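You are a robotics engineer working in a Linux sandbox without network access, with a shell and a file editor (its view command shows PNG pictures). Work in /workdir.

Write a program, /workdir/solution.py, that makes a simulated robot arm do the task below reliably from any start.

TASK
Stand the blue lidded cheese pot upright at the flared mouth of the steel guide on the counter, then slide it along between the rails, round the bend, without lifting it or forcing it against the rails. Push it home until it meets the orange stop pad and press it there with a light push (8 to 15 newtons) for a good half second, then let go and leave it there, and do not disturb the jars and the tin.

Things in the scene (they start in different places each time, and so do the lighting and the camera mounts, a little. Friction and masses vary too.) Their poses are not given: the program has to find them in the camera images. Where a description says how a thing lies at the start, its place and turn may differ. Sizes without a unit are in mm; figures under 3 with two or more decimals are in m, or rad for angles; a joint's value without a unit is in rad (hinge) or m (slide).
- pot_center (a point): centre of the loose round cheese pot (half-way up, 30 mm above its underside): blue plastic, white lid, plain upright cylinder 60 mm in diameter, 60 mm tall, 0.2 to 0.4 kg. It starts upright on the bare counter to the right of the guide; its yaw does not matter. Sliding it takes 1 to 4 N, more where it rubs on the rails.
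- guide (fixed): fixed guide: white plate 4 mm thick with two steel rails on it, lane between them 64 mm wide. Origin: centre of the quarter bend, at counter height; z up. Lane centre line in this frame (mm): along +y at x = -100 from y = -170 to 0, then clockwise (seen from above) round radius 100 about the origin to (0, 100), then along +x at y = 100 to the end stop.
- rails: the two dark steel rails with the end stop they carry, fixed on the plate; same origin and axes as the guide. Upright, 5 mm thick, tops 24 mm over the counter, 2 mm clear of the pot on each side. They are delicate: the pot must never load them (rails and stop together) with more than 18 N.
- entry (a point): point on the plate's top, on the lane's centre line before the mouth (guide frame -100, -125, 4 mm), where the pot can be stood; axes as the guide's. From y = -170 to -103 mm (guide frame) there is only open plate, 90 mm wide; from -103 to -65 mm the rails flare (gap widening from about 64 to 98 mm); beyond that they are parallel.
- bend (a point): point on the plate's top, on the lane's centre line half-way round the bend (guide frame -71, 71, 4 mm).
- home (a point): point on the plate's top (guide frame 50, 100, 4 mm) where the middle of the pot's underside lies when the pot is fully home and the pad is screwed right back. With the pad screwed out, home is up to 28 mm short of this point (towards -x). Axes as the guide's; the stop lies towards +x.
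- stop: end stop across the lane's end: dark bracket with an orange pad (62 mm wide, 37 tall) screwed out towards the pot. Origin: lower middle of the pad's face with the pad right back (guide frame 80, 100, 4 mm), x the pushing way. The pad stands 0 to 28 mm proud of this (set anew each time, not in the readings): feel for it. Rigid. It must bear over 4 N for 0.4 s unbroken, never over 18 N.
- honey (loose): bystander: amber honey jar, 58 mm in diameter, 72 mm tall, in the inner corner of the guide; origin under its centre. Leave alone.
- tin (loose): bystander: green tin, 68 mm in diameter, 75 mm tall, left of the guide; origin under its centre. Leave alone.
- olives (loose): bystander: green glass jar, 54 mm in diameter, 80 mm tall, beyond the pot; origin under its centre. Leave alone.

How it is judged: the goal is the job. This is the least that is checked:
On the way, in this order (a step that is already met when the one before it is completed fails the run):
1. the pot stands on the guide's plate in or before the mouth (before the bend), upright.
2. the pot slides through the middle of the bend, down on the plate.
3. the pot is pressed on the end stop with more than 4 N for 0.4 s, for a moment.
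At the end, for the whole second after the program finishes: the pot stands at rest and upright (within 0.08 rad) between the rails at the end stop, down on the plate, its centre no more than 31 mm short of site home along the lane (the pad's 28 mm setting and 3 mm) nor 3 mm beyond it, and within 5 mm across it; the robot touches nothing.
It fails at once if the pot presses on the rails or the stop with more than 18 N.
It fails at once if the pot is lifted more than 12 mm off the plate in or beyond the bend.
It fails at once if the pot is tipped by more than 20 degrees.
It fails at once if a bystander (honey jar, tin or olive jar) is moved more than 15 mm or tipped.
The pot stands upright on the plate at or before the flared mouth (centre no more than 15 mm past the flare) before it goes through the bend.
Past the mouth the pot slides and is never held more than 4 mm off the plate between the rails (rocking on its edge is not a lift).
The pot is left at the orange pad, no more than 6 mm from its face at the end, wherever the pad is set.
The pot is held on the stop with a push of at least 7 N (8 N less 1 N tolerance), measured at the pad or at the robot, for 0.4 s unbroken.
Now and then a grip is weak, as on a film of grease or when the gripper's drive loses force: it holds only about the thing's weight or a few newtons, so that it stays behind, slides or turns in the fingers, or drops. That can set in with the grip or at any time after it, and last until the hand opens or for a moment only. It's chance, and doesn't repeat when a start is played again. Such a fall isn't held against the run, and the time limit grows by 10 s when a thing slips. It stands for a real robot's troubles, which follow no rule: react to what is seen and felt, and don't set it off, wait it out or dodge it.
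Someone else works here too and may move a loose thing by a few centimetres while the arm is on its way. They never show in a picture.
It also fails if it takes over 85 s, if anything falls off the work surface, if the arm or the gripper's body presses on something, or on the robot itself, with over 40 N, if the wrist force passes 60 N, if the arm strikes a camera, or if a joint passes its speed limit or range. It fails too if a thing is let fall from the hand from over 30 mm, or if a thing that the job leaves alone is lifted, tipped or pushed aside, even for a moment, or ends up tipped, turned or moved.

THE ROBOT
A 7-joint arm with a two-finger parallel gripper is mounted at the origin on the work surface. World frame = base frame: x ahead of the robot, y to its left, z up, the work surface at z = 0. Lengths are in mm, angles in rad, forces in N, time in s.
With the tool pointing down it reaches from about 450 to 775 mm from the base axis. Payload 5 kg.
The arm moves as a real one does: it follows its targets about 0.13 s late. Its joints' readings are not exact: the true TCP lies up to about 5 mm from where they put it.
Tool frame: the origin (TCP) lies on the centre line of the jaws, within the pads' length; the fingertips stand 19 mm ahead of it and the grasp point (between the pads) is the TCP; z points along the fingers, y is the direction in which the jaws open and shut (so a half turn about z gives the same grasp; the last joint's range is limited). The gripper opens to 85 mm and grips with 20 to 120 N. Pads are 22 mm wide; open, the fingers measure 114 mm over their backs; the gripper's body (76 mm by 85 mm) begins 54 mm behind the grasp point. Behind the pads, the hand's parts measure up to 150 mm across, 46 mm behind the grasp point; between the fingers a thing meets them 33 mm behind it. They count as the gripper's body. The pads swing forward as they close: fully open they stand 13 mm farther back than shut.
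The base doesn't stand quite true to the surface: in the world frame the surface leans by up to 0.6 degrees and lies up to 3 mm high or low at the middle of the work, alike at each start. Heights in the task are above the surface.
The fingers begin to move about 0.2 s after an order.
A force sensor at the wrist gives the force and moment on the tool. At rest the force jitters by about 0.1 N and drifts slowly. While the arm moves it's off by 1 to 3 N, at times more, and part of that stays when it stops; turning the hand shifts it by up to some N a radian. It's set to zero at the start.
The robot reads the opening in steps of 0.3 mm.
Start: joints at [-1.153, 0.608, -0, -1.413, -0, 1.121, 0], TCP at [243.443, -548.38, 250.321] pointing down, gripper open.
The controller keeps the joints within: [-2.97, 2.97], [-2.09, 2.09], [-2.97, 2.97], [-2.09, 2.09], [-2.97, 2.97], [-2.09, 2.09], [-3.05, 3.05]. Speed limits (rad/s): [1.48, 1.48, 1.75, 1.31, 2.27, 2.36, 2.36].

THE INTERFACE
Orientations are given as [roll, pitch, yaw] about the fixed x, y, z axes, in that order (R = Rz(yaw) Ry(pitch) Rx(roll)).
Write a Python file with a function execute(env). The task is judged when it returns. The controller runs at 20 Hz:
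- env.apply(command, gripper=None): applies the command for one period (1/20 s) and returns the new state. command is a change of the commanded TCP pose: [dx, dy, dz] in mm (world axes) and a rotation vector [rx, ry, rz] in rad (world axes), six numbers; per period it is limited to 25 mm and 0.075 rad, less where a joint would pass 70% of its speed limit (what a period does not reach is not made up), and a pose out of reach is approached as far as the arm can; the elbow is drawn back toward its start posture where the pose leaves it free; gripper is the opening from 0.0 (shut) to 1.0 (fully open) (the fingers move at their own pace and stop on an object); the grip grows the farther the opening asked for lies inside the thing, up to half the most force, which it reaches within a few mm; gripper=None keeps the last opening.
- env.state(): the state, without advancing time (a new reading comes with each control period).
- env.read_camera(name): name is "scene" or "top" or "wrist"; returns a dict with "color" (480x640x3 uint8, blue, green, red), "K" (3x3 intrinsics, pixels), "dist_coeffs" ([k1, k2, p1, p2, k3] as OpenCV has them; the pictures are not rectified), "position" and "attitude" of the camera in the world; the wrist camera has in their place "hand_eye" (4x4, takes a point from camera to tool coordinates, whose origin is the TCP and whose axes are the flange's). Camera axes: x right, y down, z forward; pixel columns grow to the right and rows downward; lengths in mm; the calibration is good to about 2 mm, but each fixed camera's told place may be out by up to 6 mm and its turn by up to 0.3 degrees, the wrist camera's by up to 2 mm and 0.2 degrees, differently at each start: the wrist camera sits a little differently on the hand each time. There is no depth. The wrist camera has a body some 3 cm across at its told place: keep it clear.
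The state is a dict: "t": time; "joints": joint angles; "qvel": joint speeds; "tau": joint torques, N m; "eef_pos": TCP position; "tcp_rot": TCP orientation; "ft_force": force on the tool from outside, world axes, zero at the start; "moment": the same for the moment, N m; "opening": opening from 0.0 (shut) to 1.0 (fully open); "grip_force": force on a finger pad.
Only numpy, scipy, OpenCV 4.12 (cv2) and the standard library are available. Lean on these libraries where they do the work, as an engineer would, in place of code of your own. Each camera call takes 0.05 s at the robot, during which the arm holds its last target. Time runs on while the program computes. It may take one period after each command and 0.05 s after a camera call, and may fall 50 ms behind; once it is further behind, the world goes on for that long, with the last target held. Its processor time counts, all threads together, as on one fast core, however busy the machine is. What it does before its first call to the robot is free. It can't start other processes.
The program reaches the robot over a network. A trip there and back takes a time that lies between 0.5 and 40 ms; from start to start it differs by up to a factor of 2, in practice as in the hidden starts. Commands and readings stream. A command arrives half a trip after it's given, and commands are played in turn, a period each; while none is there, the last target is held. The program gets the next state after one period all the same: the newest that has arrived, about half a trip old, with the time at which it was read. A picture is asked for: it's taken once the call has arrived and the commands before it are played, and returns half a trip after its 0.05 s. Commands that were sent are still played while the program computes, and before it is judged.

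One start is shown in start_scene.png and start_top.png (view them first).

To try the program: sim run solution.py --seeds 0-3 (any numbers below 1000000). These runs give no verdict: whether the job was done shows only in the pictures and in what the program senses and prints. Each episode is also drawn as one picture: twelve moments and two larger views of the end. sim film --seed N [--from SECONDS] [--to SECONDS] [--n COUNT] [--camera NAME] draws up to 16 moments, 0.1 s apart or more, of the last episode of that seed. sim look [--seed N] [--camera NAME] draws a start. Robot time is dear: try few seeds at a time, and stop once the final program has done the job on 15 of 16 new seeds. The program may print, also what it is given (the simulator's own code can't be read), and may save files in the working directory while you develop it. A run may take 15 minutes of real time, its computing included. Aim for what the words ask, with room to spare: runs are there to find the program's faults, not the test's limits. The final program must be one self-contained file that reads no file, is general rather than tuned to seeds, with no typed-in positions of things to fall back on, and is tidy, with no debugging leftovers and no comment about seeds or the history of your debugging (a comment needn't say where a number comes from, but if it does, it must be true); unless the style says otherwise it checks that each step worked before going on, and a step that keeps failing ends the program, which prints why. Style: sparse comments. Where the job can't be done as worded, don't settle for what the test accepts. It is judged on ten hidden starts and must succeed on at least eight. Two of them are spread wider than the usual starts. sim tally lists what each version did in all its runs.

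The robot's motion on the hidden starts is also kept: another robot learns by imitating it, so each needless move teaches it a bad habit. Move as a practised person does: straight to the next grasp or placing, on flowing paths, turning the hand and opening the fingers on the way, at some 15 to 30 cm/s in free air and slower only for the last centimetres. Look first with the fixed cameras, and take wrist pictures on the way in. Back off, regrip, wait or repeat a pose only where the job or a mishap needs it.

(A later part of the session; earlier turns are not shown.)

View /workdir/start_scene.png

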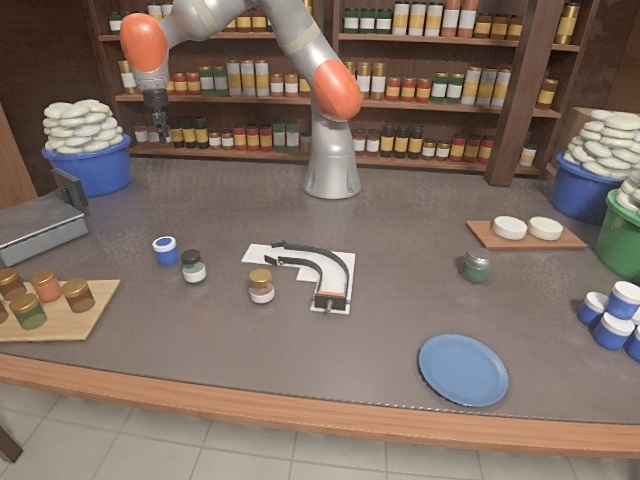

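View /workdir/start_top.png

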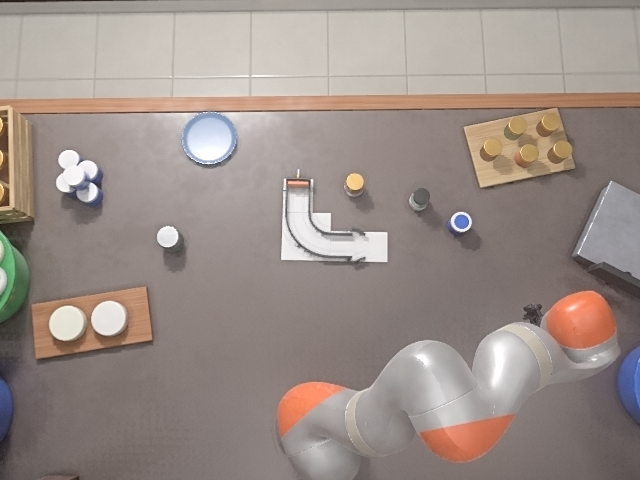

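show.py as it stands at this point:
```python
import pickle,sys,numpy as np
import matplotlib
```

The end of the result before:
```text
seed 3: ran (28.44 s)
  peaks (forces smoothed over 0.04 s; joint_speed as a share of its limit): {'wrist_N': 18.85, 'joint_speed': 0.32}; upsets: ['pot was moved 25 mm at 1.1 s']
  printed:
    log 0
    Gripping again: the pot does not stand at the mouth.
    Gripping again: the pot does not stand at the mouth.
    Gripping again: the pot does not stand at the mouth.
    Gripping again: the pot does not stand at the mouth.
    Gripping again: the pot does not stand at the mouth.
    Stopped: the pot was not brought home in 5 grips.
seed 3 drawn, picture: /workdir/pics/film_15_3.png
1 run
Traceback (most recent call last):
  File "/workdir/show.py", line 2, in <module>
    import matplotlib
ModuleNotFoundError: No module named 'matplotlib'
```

```bash
cd /workdir; cat > show.py <<'E'
import pickle,sys,numpy as np
np.set_printoptions(precision=2,suppress=True,linewidth=220)
L,I,E=pickle.load(open(f'd/r{sys.argv[1]}.pkl','rb'))
t0,t1=map(float,sys.argv[2:4]);st=int(sys.argv[4]) if len(sys.argv)>4 else 1
c=np.r_[E[0][3]]
for i,(ph,d,g,s) in enumerate(L):
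    c=c+d[[0,1,2,5]]
    if t0<=s['t']<=t1:
        if st and i%st==0:print(f"{s['t']:.2f}",ph[:5],c,s['eef_pos']-c[:3],'F',s['ft_force'],round(s['opening']*85,1),round(s['grip_force']))
        for e in E:
            if e[1]==i+1: print('   >>',e[0],round(e[2],2),*[f"{k}={v*[1,1,1,57.3] if k=='guide' else v.round(2)}" for k,v in e[4].items() if k!='jars'])
E
python3 show.py 0 0 9.5
```

```text
0.20 appro [ 243.95 -548.05  250.14   -1.15] [-0.51 -0.33  0.19] F [-0.   -0.14  0.06] 85.1 0
0.25 appro [ 245.43 -547.1   249.6    -1.14] [-1.91 -1.25  0.71] F [-0.26 -0.01 -0.03] 85.1 0
0.30 appro [ 247.84 -545.56  248.72   -1.13] [-4.03 -2.61  1.48] F [-0.59 -0.12 -0.16] 85.1 0
0.35 appro [ 251.12 -543.45  247.52   -1.12] [-6.54 -4.21  2.38] F [-0.59 -0.72 -0.42] 85.1 0
0.40 appro [ 255.22 -540.82  246.     -1.1 ] [-9.08 -5.85  3.33] F [-0.85 -0.62 -0.13] 85.1 0
0.45 appro [ 260.1  -537.69  244.19   -1.08] [-11.57  -7.46   4.27] F [-1.22 -0.77 -0.32] 85.1 0
0.50 appro [ 265.69 -534.1   242.09   -1.06] [-13.92  -8.97   5.18] F [-1.35 -1.79  0.15] 85.1 0
0.55 appro [ 271.95 -530.09  239.71   -1.03] [-16.18 -10.37   6.01] F [-0.45 -0.36  0.41] 85.1 0
0.60 appro [ 278.83 -525.67  237.08   -1.  ] [-18.23 -11.77   6.88] F [-1.06  0.03  0.1 ] 85.1 0
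0.65 appro [ 286.27 -520.9   234.21   -0.97] [-20.14 -13.03   7.69] F [-0.5  -0.5   0.14] 85.1 0
0.70 appro [ 294.22 -515.79  231.1    -0.93] [-21.91 -14.2    8.45] F [-0.27 -0.11  0.09] 85.1 0
0.75 appro [ 302.64 -510.39  227.78   -0.89] [-23.52 -15.26   9.16] F [-0.7 -0.3 -0. ] 85.1 0
0.80 appro [ 311.47 -504.72  224.26   -0.86] [-24.97 -16.22   9.83] F [-0.69 -0.05 -1.13] 85.1 0
0.85 appro [ 320.66 -498.82  220.54   -0.82] [-26.27 -17.08  10.47] F [-0.57  1.28 -0.97] 85.1 0
0.90 appro [ 330.16 -492.73  216.66   -0.77] [-27.41 -17.84  11.06] F [-0.2   0.73 -1.01] 85.1 0
0.95 appro [ 339.91 -486.47  212.61   -0.73] [-28.41 -18.51  11.61] F [-0.27 -0.16 -0.54] 85.1 0
1.00 appro [ 349.87 -480.08  208.41   -0.69] [-29.21 -19.09  12.15] F [-0.63 -0.07 -0.59] 85.1 0
1.05 appro [ 359.99 -473.59  204.08   -0.64] [-29.89 -19.52  12.59] F [-0.56  0.33 -1.68] 85.1 0
1.10 appro [ 370.21 -467.03  199.63   -0.6 ] [-30.43 -19.87  13.01] F [ 0.15  0.01 -0.75] 85.1 0
1.15 appro [ 380.47 -460.44  195.08   -0.55] [-30.8  -20.11  13.39] F [-0.78 -0.1  -0.6 ] 85.1 0
1.20 appro [ 390.74 -453.85  190.43   -0.51] [-31.   -20.26  13.74] F [-0.59 -0.45 -0.86] 85.1 0
1.25 appro [ 400.96 -447.29  185.7    -0.46] [-31.06 -20.31  14.03] F [-0.82 -0.55  0.08] 85.1 0
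1.30 appro [ 411.07 -440.8   180.91   -0.42] [-30.95 -20.23  14.25] F [-0.24 -0.46 -0.45] 85.1 0
1.35 appro [ 421.03 -434.41  176.07   -0.38] [-30.7  -20.07  14.47] F [-0.53 -0.8   0.92] 85.1 0
1.40 appro [ 430.79 -428.15  171.19   -0.33] [-30.28 -19.82  14.67] F [-0.13 -0.59 -0.64] 85.1 0
1.45 appro [ 440.29 -422.05  166.29   -0.29] [-29.71 -19.45  14.81] F [ 0.93 -0.49 -0.02] 85.1 0
1.50 appro [ 449.47 -416.16  161.38   -0.25] [-28.98 -18.98  14.91] F [-0.97 -0.11 -1.28] 85.1 0
1.55 appro [ 458.3  -410.49  156.48   -0.21] [-28.1  -18.39  14.95] F [ 0.18 -1.22 -0.56] 85.1 0
1.60 appro [ 466.72 -405.09  151.59   -0.18] [-27.07 -17.71  14.96] F [-0.47 -1.    1.01] 85.1 0
   >> look_for_pot 1.68 stem=[ 0.  0. 61.] guide=[602.76  52.32   0.     2.54] lid=[ 509.47 -341.38   65.85]
1.73 appro [ 474.6  -399.62  147.14   -0.14] [-13.81  -9.26   7.89] F [ 3.56  0.91 -1.02] 85.1 0
1.78 appro [ 481.45 -394.08  143.14   -0.11] [-16.86 -12.29   9.66] F [-1.37 -0.95 -0.17] 85.1 0
1.83 appro [ 487.34 -388.51  139.53   -0.08] [-18.11 -14.88  10.64] F [-1.49 -2.4   0.44] 85.1 0
1.88 appro [ 492.34 -382.98  136.27   -0.06] [-17.33 -16.12  10.6 ] F [-0.83 -1.55 -1.65] 85.1 0
1.93 appro [ 496.53 -377.54  133.31   -0.04] [-15.56 -16.5   10.02] F [ 0.16 -1.48 -0.58] 85.1 0
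1.98 appro [ 499.98 -372.27  130.62   -0.02] [-13.44 -16.43   9.27] F [ 0.77 -0.33 -0.66] 85.1 0
2.03 appro [ 502.76 -367.21  128.14   -0.01] [-11.31 -16.07   8.53] F [-0.63  0.09 -0.4 ] 85.1 0
2.08 appro [ 504.93 -362.43  125.82    0.01] [ -9.28 -15.48   7.87] F [-0.48  0.24 -0.32] 85.1 0
2.13 appro [ 506.59 -357.98  123.63    0.02] [ -7.42 -14.7    7.32] F [-0.26 -0.64 -0.31] 85.1 0
2.18 appro [ 507.78 -353.94  121.51    0.03] [ -5.85 -13.75   6.86] F [-0.1  -0.   -0.99] 85.1 0
2.23 appro [ 508.6  -350.35  119.43    0.03] [ -4.32 -12.58   6.62] F [ 0.11  0.05 -0.05] 85.1 0
2.28 appro [ 509.11 -347.28  117.33    0.04] [ -3.05 -11.23   6.5 ] F [ 0.3   0.13 -0.23] 85.1 0
2.33 appro [ 509.37 -344.79  115.16    0.04] [-2.03 -9.72  6.5 ] F [ 0.19  0.68 -0.52] 85.1 0
2.38 appro [ 509.48 -342.93  112.9     0.04] [-1.23 -8.03  6.64] F [-0.4   0.42  0.31] 85.1 0
2.43 appro [ 509.48 -341.77  110.47    0.04] [-0.64 -6.15  6.91] F [ 0.1  -0.06  0.14] 85.1 0
2.48 appro [ 509.47 -341.38  107.85    0.04] [-0.26 -4.09  7.34] F [-0.42 -0.35 -0.7 ] 85.1 0
   >> look_for_pot 2.57 stem=[ 0.  0. 61.] guide=[602.76  52.32   0.     2.54] lid=[ 509.67 -341.08   65.62]
2.62 appro [ 509.46 -341.03  104.73    0.04] [-0.03 -0.98  4.84] F [-0.6   0.45 -1.39] 85.1 0
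2.67 appro [ 509.46 -340.77  100.73    0.04] [-0.01 -0.85  7.68] F [-0.52  0.09 -0.65] 85.1 0
2.72 appro [ 509.47 -340.6    96.01    0.04] [ 0.06 -0.78 10.63] F [-0.19 -0.04  0.21] 85.1 0
2.77 appro [ 509.48 -340.5    90.77    0.04] [ 0.07 -0.63 13.06] F [-0.27 -0.47  0.31] 85.1 0
2.82 appro [ 509.5  -340.47   85.17    0.05] [ 0.07 -0.45 14.9 ] F [-0.15 -0.29  0.24] 85.1 0
2.87 appro [ 509.52 -340.48   79.41    0.04] [ 0.05 -0.26 16.17] F [-0.01 -0.39 -0.06] 85.1 0
2.92 appro [ 509.55 -340.53   73.65    0.04] [ 0.03 -0.1  16.9 ] F [-0.66  0.16 -0.78] 85.1 0
2.97 appro [ 509.57 -340.61   68.09    0.04] [ 0.02  0.04 17.06] F [ 0.08 -0.48 -0.93] 85.1 0
3.02 appro [ 509.59 -340.71   62.88    0.04] [ 0.    0.16 16.69] F [-0.28 -0.48 -0.84] 85.1 0
3.07 appro [ 509.62 -340.82   58.23    0.04] [-0.01  0.23 15.77] F [-0.92 -0.58 -0.07] 85.1 0
3.12 appro [ 509.64 -340.92   54.29    0.04] [-0.03  0.27 14.3 ] F [-0.84 -0.05 -0.64] 85.1 0
3.17 appro [ 509.65 -341.     51.26    0.04] [-0.05  0.28 12.29] F [-0.38 -0.07 -0.94] 85.1 0
3.22 appro [ 509.66 -341.06   49.31    0.04] [-0.06  0.27  9.73] F [-0.31 -1.06 -0.65] 85.1 0
3.27 appro [ 509.67 -341.08   48.62    0.04] [-0.07  0.22  6.62] F [-0.3  -0.27 -1.35] 85.1 0
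   >> approach 3.27 stem=[ 0.  0. 61.] guide=[602.76  52.32   0.     2.54] lid=[ 509.67 -341.08   65.62]
3.32 grip [ 509.67 -341.08   48.62    0.04] [-0.1   0.16  3.72] F [-0.25 -0.7  -1.1 ] 85.1 0
3.45 grip [ 509.67 -341.08   48.62    0.04] [-0.07  0.08  0.48] F [-0.64 -0.4  -0.64] 85.1 0
3.50 grip [ 509.67 -341.08   48.62    0.04] [-0.04  0.04  0.22] F [-0.38 -0.4  -0.5 ] 85.1 0
3.55 grip [ 509.67 -341.08   48.62    0.04] [-0.02  0.02  0.1 ] F [-0.43 -0.24 -0.12] 79.5 0
3.60 grip [ 509.67 -341.08   48.62    0.04] [-0.02  0.01  0.05] F [-0.55 -0.25 -0.45] 72.7 0
3.65 grip [ 509.67 -341.08   48.62    0.04] [-0.01 -0.    0.02] F [-0.4  -0.41 -0.34] 65.9 0
3.70 grip [ 509.67 -341.08   48.62    0.04] [-0.02  0.01  0.01] F [-6.23  5.75 48.29] 58.8 39
   >> grip 3.7 seat=[  0.02   0.   -16.99] stem=[ 0.  0. 61.] guide=[602.76  52.32   4.62   2.54] lid=[ 509.67 -341.08   65.62]
3.75 carry [ 509.67 -341.08   49.6     0.04] [ 0.18 -0.09 -0.61] F [-1.82  1.54 10.68] 58.5 63
3.80 carry [ 509.67 -341.08   52.      0.04] [ 0.16 -0.07 -2.98] F [-0.36  0.41  4.91] 58.5 63
3.85 carry [ 509.67 -341.08   55.13    0.04] [ 0.02  0.01 -5.84] F [-0.82 -0.04 -5.37] 58.5 65
3.90 carry [ 509.67 -340.2    58.26    0.04] [-0.15 -0.78 -7.82] F [-0.37 -0.   -5.08] 58.5 65
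3.95 carry [ 509.67 -337.65   60.67    0.04] [-0.19 -3.26 -8.13] F [-0.1  -0.09 -4.75] 58.5 65
4.00 carry [ 509.68 -333.53   61.63    0.04] [-0.18 -6.95 -6.48] F [ 0.15 -1.43 -4.  ] 58.5 65
4.05 carry [ 509.69 -327.98   61.63    0.04] [ -0.21 -11.09  -3.98] F [-0.73 -1.79 -3.38] 58.5 65
   >> inspect 4.14 seat=[  0.29   0.08 -16.81] stem=[ 0.46  0.03 61.  ] guide=[602.76  52.32   4.62   2.54] lid=[ 509.82 -337.06   76.03]
4.19 carry [ 509.72 -321.12   61.63    0.04] [-0.04 -9.42 -0.6 ] F [ 0.05  1.54 -4.21] 58.5 65
4.24 carry [ 509.77 -313.07   61.63    0.04] [ -0.1  -15.57  -0.32] F [ 0.02 -2.08 -4.16] 58.5 65
4.29 carry [ 509.82 -303.95   61.63    0.04] [ -0.22 -21.21  -0.22] F [ 0.03 -2.62 -3.86] 58.5 65
4.34 carry [ 509.9  -293.88   61.63    0.04] [ -0.28 -25.56  -0.19] F [-0.58 -2.82 -4.55] 58.5 65
4.39 carry [ 509.98 -282.98   61.63    0.04] [ -0.27 -28.97  -0.18] F [-0.77 -1.79 -4.36] 58.5 65
4.44 carry [ 510.06 -271.38   61.63    0.04] [ -0.24 -31.79  -0.16] F [-0.7  -1.26 -3.62] 58.5 65
4.49 carry [ 510.15 -259.2    61.63    0.04] [ -0.2  -34.12  -0.16] F [-0.54 -0.65 -3.98] 58.5 65
4.54 carry [ 510.23 -246.56   61.63    0.04] [ -0.13 -36.05  -0.14] F [-0.88 -0.26 -4.31] 58.5 65
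4.59 carry [ 510.31 -233.58   61.63    0.04] [ -0.08 -37.59  -0.14] F [ 0.43 -0.97 -3.74] 58.5 65
4.64 carry [ 510.36 -220.38   61.63    0.04] [ -0.01 -38.75  -0.13] F [-1.21  0.01 -4.3 ] 58.5 65
4.69 carry [ 510.4  -207.09   61.63    0.04] [  0.06 -39.53  -0.12] F [ 0.26 -0.53 -3.53] 58.5 65
4.74 carry [ 510.41 -193.83   61.63    0.04] [  0.14 -39.95  -0.12] F [-0.27 -0.16 -4.8 ] 58.5 65
4.79 carry [ 510.39 -180.71   61.63    0.04] [  0.24 -39.99  -0.12] F [ 0.22 -0.55 -4.65] 58.5 65
4.84 carry [ 510.34 -167.86   61.63    0.04] [  0.34 -39.66  -0.11] F [-0.38  0.29 -5.68] 58.5 65
4.89 carry [ 510.26 -155.41   61.63    0.04] [  0.44 -38.96  -0.11] F [-0.46  1.24 -4.6 ] 58.5 65
4.94 carry [ 510.14 -143.47   61.63    0.04] [  0.53 -37.9   -0.11] F [-1.44  0.1  -4.69] 58.5 65
4.99 carry [ 509.98 -132.17   61.63    0.04] [  0.62 -36.47  -0.1 ] F [-0.76 -0.06 -4.54] 58.5 65
5.04 carry [ 509.79 -121.63   61.63    0.04] [  0.71 -34.65  -0.1 ] F [ 0.11  0.34 -4.65] 58.5 65
5.09 carry [ 509.58 -111.96   61.63    0.04] [  0.78 -32.48  -0.1 ] F [-0.36 -0.49 -4.24] 58.5 65
   >> inspect 5.17 seat=[  0.32   0.06 -16.87] stem=[ 0.43  0.03 61.  ] guide=[606.57  62.45   5.24   2.56] lid=[ 510.57 -137.02   78.41]
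5.22 carry [ 509.45 -102.97   61.53    0.04] [  0.38 -15.84   0.  ] F [-0.29  2.65 -4.32] 58.5 65
5.28 carry [509.48 -95.26  61.26   0.04] [  0.2  -19.1    0.28] F [-0.3  -1.68 -4.55] 58.5 65
5.33 carry [509.62 -88.75  60.86   0.04] [ -0.06 -20.42   0.63] F [-0.09 -2.36 -4.08] 58.5 65
5.38 carry [509.85 -83.35  60.35   0.04] [ -0.33 -19.28   0.97] F [ 0.11 -0.56 -4.1 ] 58.5 65
5.42 carry [510.14 -78.95  59.79   0.04] [ -0.58 -16.95   1.26] F [-0.41  0.57 -3.8 ] 58.5 65
5.47 carry [510.47 -75.49  59.21   0.04] [ -0.77 -14.27   1.46] F [-0.47  0.83 -4.6 ] 58.5 65
5.53 carry [510.8  -72.85  58.65   0.04] [ -0.83 -11.59   1.58] F [-0.    0.85 -4.41] 58.5 65
5.58 carry [511.11 -70.96  58.15   0.04] [-0.94 -9.04  1.55] F [-0.01  0.63 -4.02] 58.5 65
5.62 carry [511.36 -69.72  57.74   0.04] [-0.94 -6.73  1.4 ] F [-0.12  0.41 -4.21] 58.5 65
5.67 carry [511.54 -69.04  57.47   0.04] [-0.83 -4.67  1.15] F [ 0.02  0.32 -3.68] 58.5 65
5.72 carry [511.6  -68.84  57.37   0.04] [-0.63 -2.86  0.78] F [-0.08  0.18 -3.45] 58.5 65
   >> inspect 5.81 seat=[  0.3    0.1  -16.84] stem=[ 0.14  0.09 61.  ] guide=[606.54  62.91   6.2    2.69] lid=[511.42 -70.8   74.73]
   >> carry 5.81 seat=[  0.3    0.1  -16.84] stem=[ 0.14  0.09 61.  ] guide=[606.54  62.91   6.2    2.69] lid=[511.42 -70.8   74.73]
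5.86 set_d [511.69 -68.67  57.15   0.04] [-0.29 -0.58  0.28] F [-0.13 -0.18 -4.39] 58.5 65
5.91 set_d [511.8  -68.56  56.76   0.04] [-0.36 -0.44  0.56] F [-0.43 -0.18 -4.45] 58.5 65
5.96 set_d [511.93 -68.5   56.29   0.04] [-0.42 -0.33  0.89] F [-0.16 -0.39 -4.26] 58.5 65
6.01 set_d [512.05 -68.48  55.83   0.04] [-0.44 -0.22  1.1 ] F [-0.44 -0.04 -4.28] 58.5 65
6.06 set_d [512.13 -68.48  55.49   0.04] [-0.42 -0.12  1.09] F [-0.53 -0.06 -3.88] 58.5 65
6.11 set_d [512.17 -68.48  55.36   0.04] [-0.34 -0.05  0.83] F [-0.23  0.13 -4.02] 58.5 65
6.16 set_d [512.17 -68.48  55.24   0.04] [-0.25 -0.02  0.58] F [-0.12 -0.07 -4.22] 58.5 65
6.21 set_d [512.17 -68.48  55.12   0.04] [-0.19  0.    0.42] F [-0.25 -0.25 -3.94] 58.5 65
6.26 set_d [512.17 -68.48  55.     0.04] [-0.15  0.01  0.34] F [-0.09  0.11 -3.93] 58.5 65
6.31 set_d [512.17 -68.48  54.88   0.04] [-0.13  0.01  0.3 ] F [-0.19  0.01 -3.8 ] 58.5 65
6.36 set_d [512.17 -68.48  54.76   0.04] [-0.12  0.02  0.28] F [-0.11 -0.03 -4.04] 58.5 65
6.41 set_d [512.17 -68.48  54.64   0.04] [-0.12  0.01  0.28] F [ 0.08  0.21 -4.05] 58.5 65
6.46 set_d [512.17 -68.48  54.52   0.04] [-0.12  0.01  0.27] F [-0.09  0.   -3.86] 58.5 65
6.51 set_d [512.17 -68.48  54.4    0.04] [-0.11  0.02  0.27] F [-0.15 -0.02 -3.58] 58.5 65
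6.56 set_d [512.17 -68.48  54.28   0.04] [-0.1   0.02  0.27] F [-0.29 -0.01 -3.67] 58.5 65
6.61 set_d [512.17 -68.48  54.16   0.04] [-0.11  0.02  0.27] F [-0.19  0.18 -3.76] 58.5 65
6.66 set_d [512.17 -68.48  54.04   0.04] [-0.11  0.02  0.27] F [-0.3   0.38 -3.65] 58.5 65
6.71 set_d [512.17 -68.48  53.92   0.04] [-0.11  0.02  0.27] F [-0.24  0.14 -3.77] 58.5 65
6.76 set_d [512.17 -68.48  53.8    0.04] [-0.11  0.02  0.27] F [-0.1   0.33 -3.72] 58.5 65
6.81 set_d [512.17 -68.48  53.68   0.04] [-0.11  0.01  0.27] F [-0.31  0.28 -3.61] 58.5 65
6.86 set_d [512.17 -68.48  53.56   0.04] [-0.11  0.01  0.27] F [-0.47  0.21 -3.87] 58.5 65
6.91 set_d [512.17 -68.48  53.44   0.04] [-0.11  0.02  0.27] F [-0.35 -0.01 -3.8 ] 58.5 65
6.96 set_d [512.17 -68.48  53.32   0.04] [-0.11  0.01  0.27] F [-0.51  0.18 -3.78] 58.5 65
7.01 set_d [512.17 -68.48  53.2    0.04] [-0.1   0.01  0.27] F [-0.45 -0.11 -3.88] 58.5 65
7.06 set_d [512.17 -68.48  53.08   0.04] [-0.1   0.02  0.27] F [-0.35 -0.17 -3.68] 58.5 65
7.11 set_d [512.17 -68.48  52.96   0.04] [-0.11  0.01  0.27] F [-0.49 -0.25 -3.84] 58.5 65
7.16 set_d [512.17 -68.48  52.84   0.04] [-0.1   0.01  0.28] F [-0.43 -0.32 -3.8 ] 58.5 65
7.21 set_d [512.17 -68.48  52.72   0.04] [-0.12  0.02  0.27] F [-0.31 -0.06 -3.81] 58.5 65
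7.26 set_d [512.17 -68.48  52.6    0.04] [-0.11  0.01  0.27] F [-0.22 -0.34 -4.08] 58.5 65
7.31 set_d [512.17 -68.48  52.48   0.04] [-0.12  0.01  0.27] F [-0.47 -0.48 -4.19] 58.5 65
7.36 set_d [512.17 -68.48  52.36   0.04] [-0.12  0.01  0.27] F [-0.54 -0.26 -4.32] 58.5 65
7.41 set_d [512.17 -68.48  52.24   0.04] [-0.11  0.02  0.27] F [-0.42 -0.15 -4.2 ] 58.5 65
7.46 set_d [512.17 -68.48  52.12   0.04] [-0.1   0.02  0.27] F [-0.7  -0.3  -4.21] 58.5 65
7.51 set_d [512.17 -68.48  52.     0.04] [-0.11  0.01  0.27] F [-0.48 -0.4  -4.4 ] 58.5 65
7.56 set_d [512.17 -68.48  51.88   0.04] [-0.11  0.02  0.27] F [-0.36 -0.34 -4.28] 58.5 65
7.61 set_d [512.17 -68.48  51.76   0.04] [-0.11  0.01  0.27] F [-0.48 -0.43 -2.91] 58.5 65
7.66 set_d [512.17 -68.48  51.64   0.04] [-0.09  0.    0.33] F [-1.74 -0.6   3.27] 58.5 66
7.71 set_d [512.08 -68.48  51.97   0.04] [ 0.01 -0.01 -0.03] F [-3.03 -0.54  8.15] 58.5 66
   >> inspect 7.79 seat=[  0.29   0.13 -16.88] stem=[ 0.05  0.13 61.  ] guide=[606.72  63.26   6.94   2.7 ] lid=[512.39 -68.61  68.81] hanging=[-0.5  -0.3  -4.22]
   >> set_down 7.79 seat=[  0.29   0.13 -16.88] stem=[ 0.05  0.13 61.  ] guide=[606.72  63.26   6.94   2.7 ] lid=[512.39 -68.61  68.81] hanging=[-0.5  -0.3  -4.22]
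7.84 let_g [512.08 -68.48  51.97   0.04] [-0.02  0.    0.  ] F [-1.59 -0.33  2.75] 58.5 66
7.89 let_g [512.08 -68.48  51.97   0.04] [-0.03  0.01  0.  ] F [-1.39 -0.23  1.62] 58.5 65
7.94 let_g [512.08 -68.48  51.97   0.04] [-0.03  0.    0.02] F [-1.32 -0.49  1.42] 58.5 65
7.99 let_g [512.08 -68.48  51.97   0.04] [-0.05 -0.    0.02] F [-1.04 -0.35  1.24] 58.5 65
   >> look_for_pot 8.07 seat=[  0.29   0.13 -16.88] stem=[ 0.05  0.13 61.  ] guide=[606.72  63.26   6.94   2.7 ] lid=[512.35 -68.58  68.85] hanging=[-0.5  -0.3  -4.22]
8.12 let_g [512.08 -68.48  51.97   0.04] [-0.05  0.01  0.01] F [-0.93 -0.49  1.07] 58.5 65
8.18 let_g [512.08 -68.48  51.97   0.04] [-0.05  0.    0.01] F [-1.04 -0.34  0.98] 58.5 65
8.22 let_g [512.08 -68.48  51.97   0.04] [-0.05  0.01  0.01] F [-1.09 -0.36  0.97] 58.5 65
8.28 let_g [512.08 -68.48  51.97   0.04] [-0.05  0.    0.01] F [-1.23 -0.33  0.96] 58.5 65
8.32 let_g [512.08 -68.48  51.97   0.04] [-0.05  0.   -0.  ] F [-0.68 -0.24 -2.09] 59.7 2
8.38 let_g [512.08 -68.48  51.97   0.04] [-0.02  0.   -0.01] F [-0.38 -0.32 -0.3 ] 66.5 0
8.43 let_g [512.08 -68.48  51.97   0.04] [-0.01 -0.    0.  ] F [-0.21 -0.45 -0.32] 73.3 0
8.47 let_g [512.08 -68.48  51.97   0.04] [-0.  0.  0.] F [-0.36 -0.47 -0.34] 80.1 0
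   >> let_go 8.47 seat=[  0.29   0.13 -16.88] stem=[ 0.05  0.13 61.  ] guide=[606.72  63.26   6.94   2.7 ] lid=[512.35 -68.58  68.85] hanging=[-0.5  -0.3  -4.22]
   >> look_for_pot 8.56 seat=[  0.29   0.13 -16.88] stem=[ 0.05  0.13 61.  ] guide=[606.72  63.26   6.94   2.7 ] lid=[512.32 -68.7   68.76] hanging=[-0.5  -0.3  -4.22]
8.61 resea [512.12 -68.5   51.93   0.04] [-0.04  0.02  0.03] F [-0.27 -0.45 -0.63] 85.1 0
8.66 resea [512.2  -68.55  51.86   0.04] [-0.12  0.07  0.1 ] F [-0.38 -0.26 -0.4 ] 85.1 0
8.71 resea [512.28 -68.6   51.79   0.04] [-0.17  0.11  0.16] F [-0.27 -0.34 -0.46] 85.1 0
8.76 resea [512.31 -68.63  51.76   0.04] [-0.17  0.11  0.15] F [-0.38 -0.12 -0.48] 85.1 0
   >> reseat 8.76 seat=[  0.29   0.13 -16.88] stem=[ 0.05  0.13 61.  ] guide=[606.72  63.26   6.94   2.7 ] lid=[512.32 -68.7   68.76] hanging=[-0.5  -0.3  -4.22]
8.81 grip [512.31 -68.63  51.76   0.04] [-0.11  0.07  0.1 ] F [-0.29 -0.44 -0.45] 85.1 0
8.94 grip [512.31 -68.63  51.76   0.04] [-0.02  0.01  0.02] F [-0.35 -0.07 -0.43] 85.1 0
8.99 grip [512.31 -68.63  51.76   0.04] [-0.01  0.01  0.01] F [-0.31 -0.01 -0.45] 85.1 0
9.04 grip [512.31 -68.63  51.76   0.04] [-0.01 -0.    0.  ] F [-0.41 -0.09 -0.4 ] 79.5 0
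9.09 grip [512.31 -68.63  51.76   0.04] [-0.01  0.    0.  ] F [-0.49 -0.19 -0.4 ] 72.7 0
9.14 grip [512.31 -68.63  51.76   0.04] [-0.01 -0.   -0.  ] F [-0.44 -0.24 -0.57] 65.9 0
9.19 grip [512.31 -68.63  51.76   0.04] [-0.01  0.01 -0.  ] F [-6.45  3.   50.11] 58.8 39
   >> grip 9.19 seat=[  0.01   0.08 -17.  ] stem=[ 0.05  0.13 61.  ] guide=[606.72  63.26   6.94   2.7 ] lid=[512.32 -68.7   68.76] hanging=[-0.5  -0.3  -4.22]
9.24 carry [512.31 -68.63  52.73   0.04] [ 0.12  0.01 -0.64] F [-3.87  0.61 15.78] 58.5 61
9.29 carry [512.31 -68.63  55.13   0.04] [ 0.12  0.01 -3.  ] F [-2.31  0.4   8.68] 58.5 62
9.34 carry [512.31 -68.63  58.26   0.04] [ 0.01  0.02 -5.82] F [-0.91 -0.27 -5.29] 58.2 65
9.39 carry [512.24 -68.75  61.39   0.04] [-0.08  0.15 -7.76] F [-0.84 -0.5  -5.49] 58.2 65
9.44 carry [512.53 -68.66  63.8    0.05] [-0.41  0.05 -8.06] F [-0.67 -0.03 -4.82] 58.2 65
9.49 carry [512.76 -68.45  64.76   0.05] [-0.61 -0.2  -6.42] F [-0.35 -0.41 -3.7 ] 58.2 65
```

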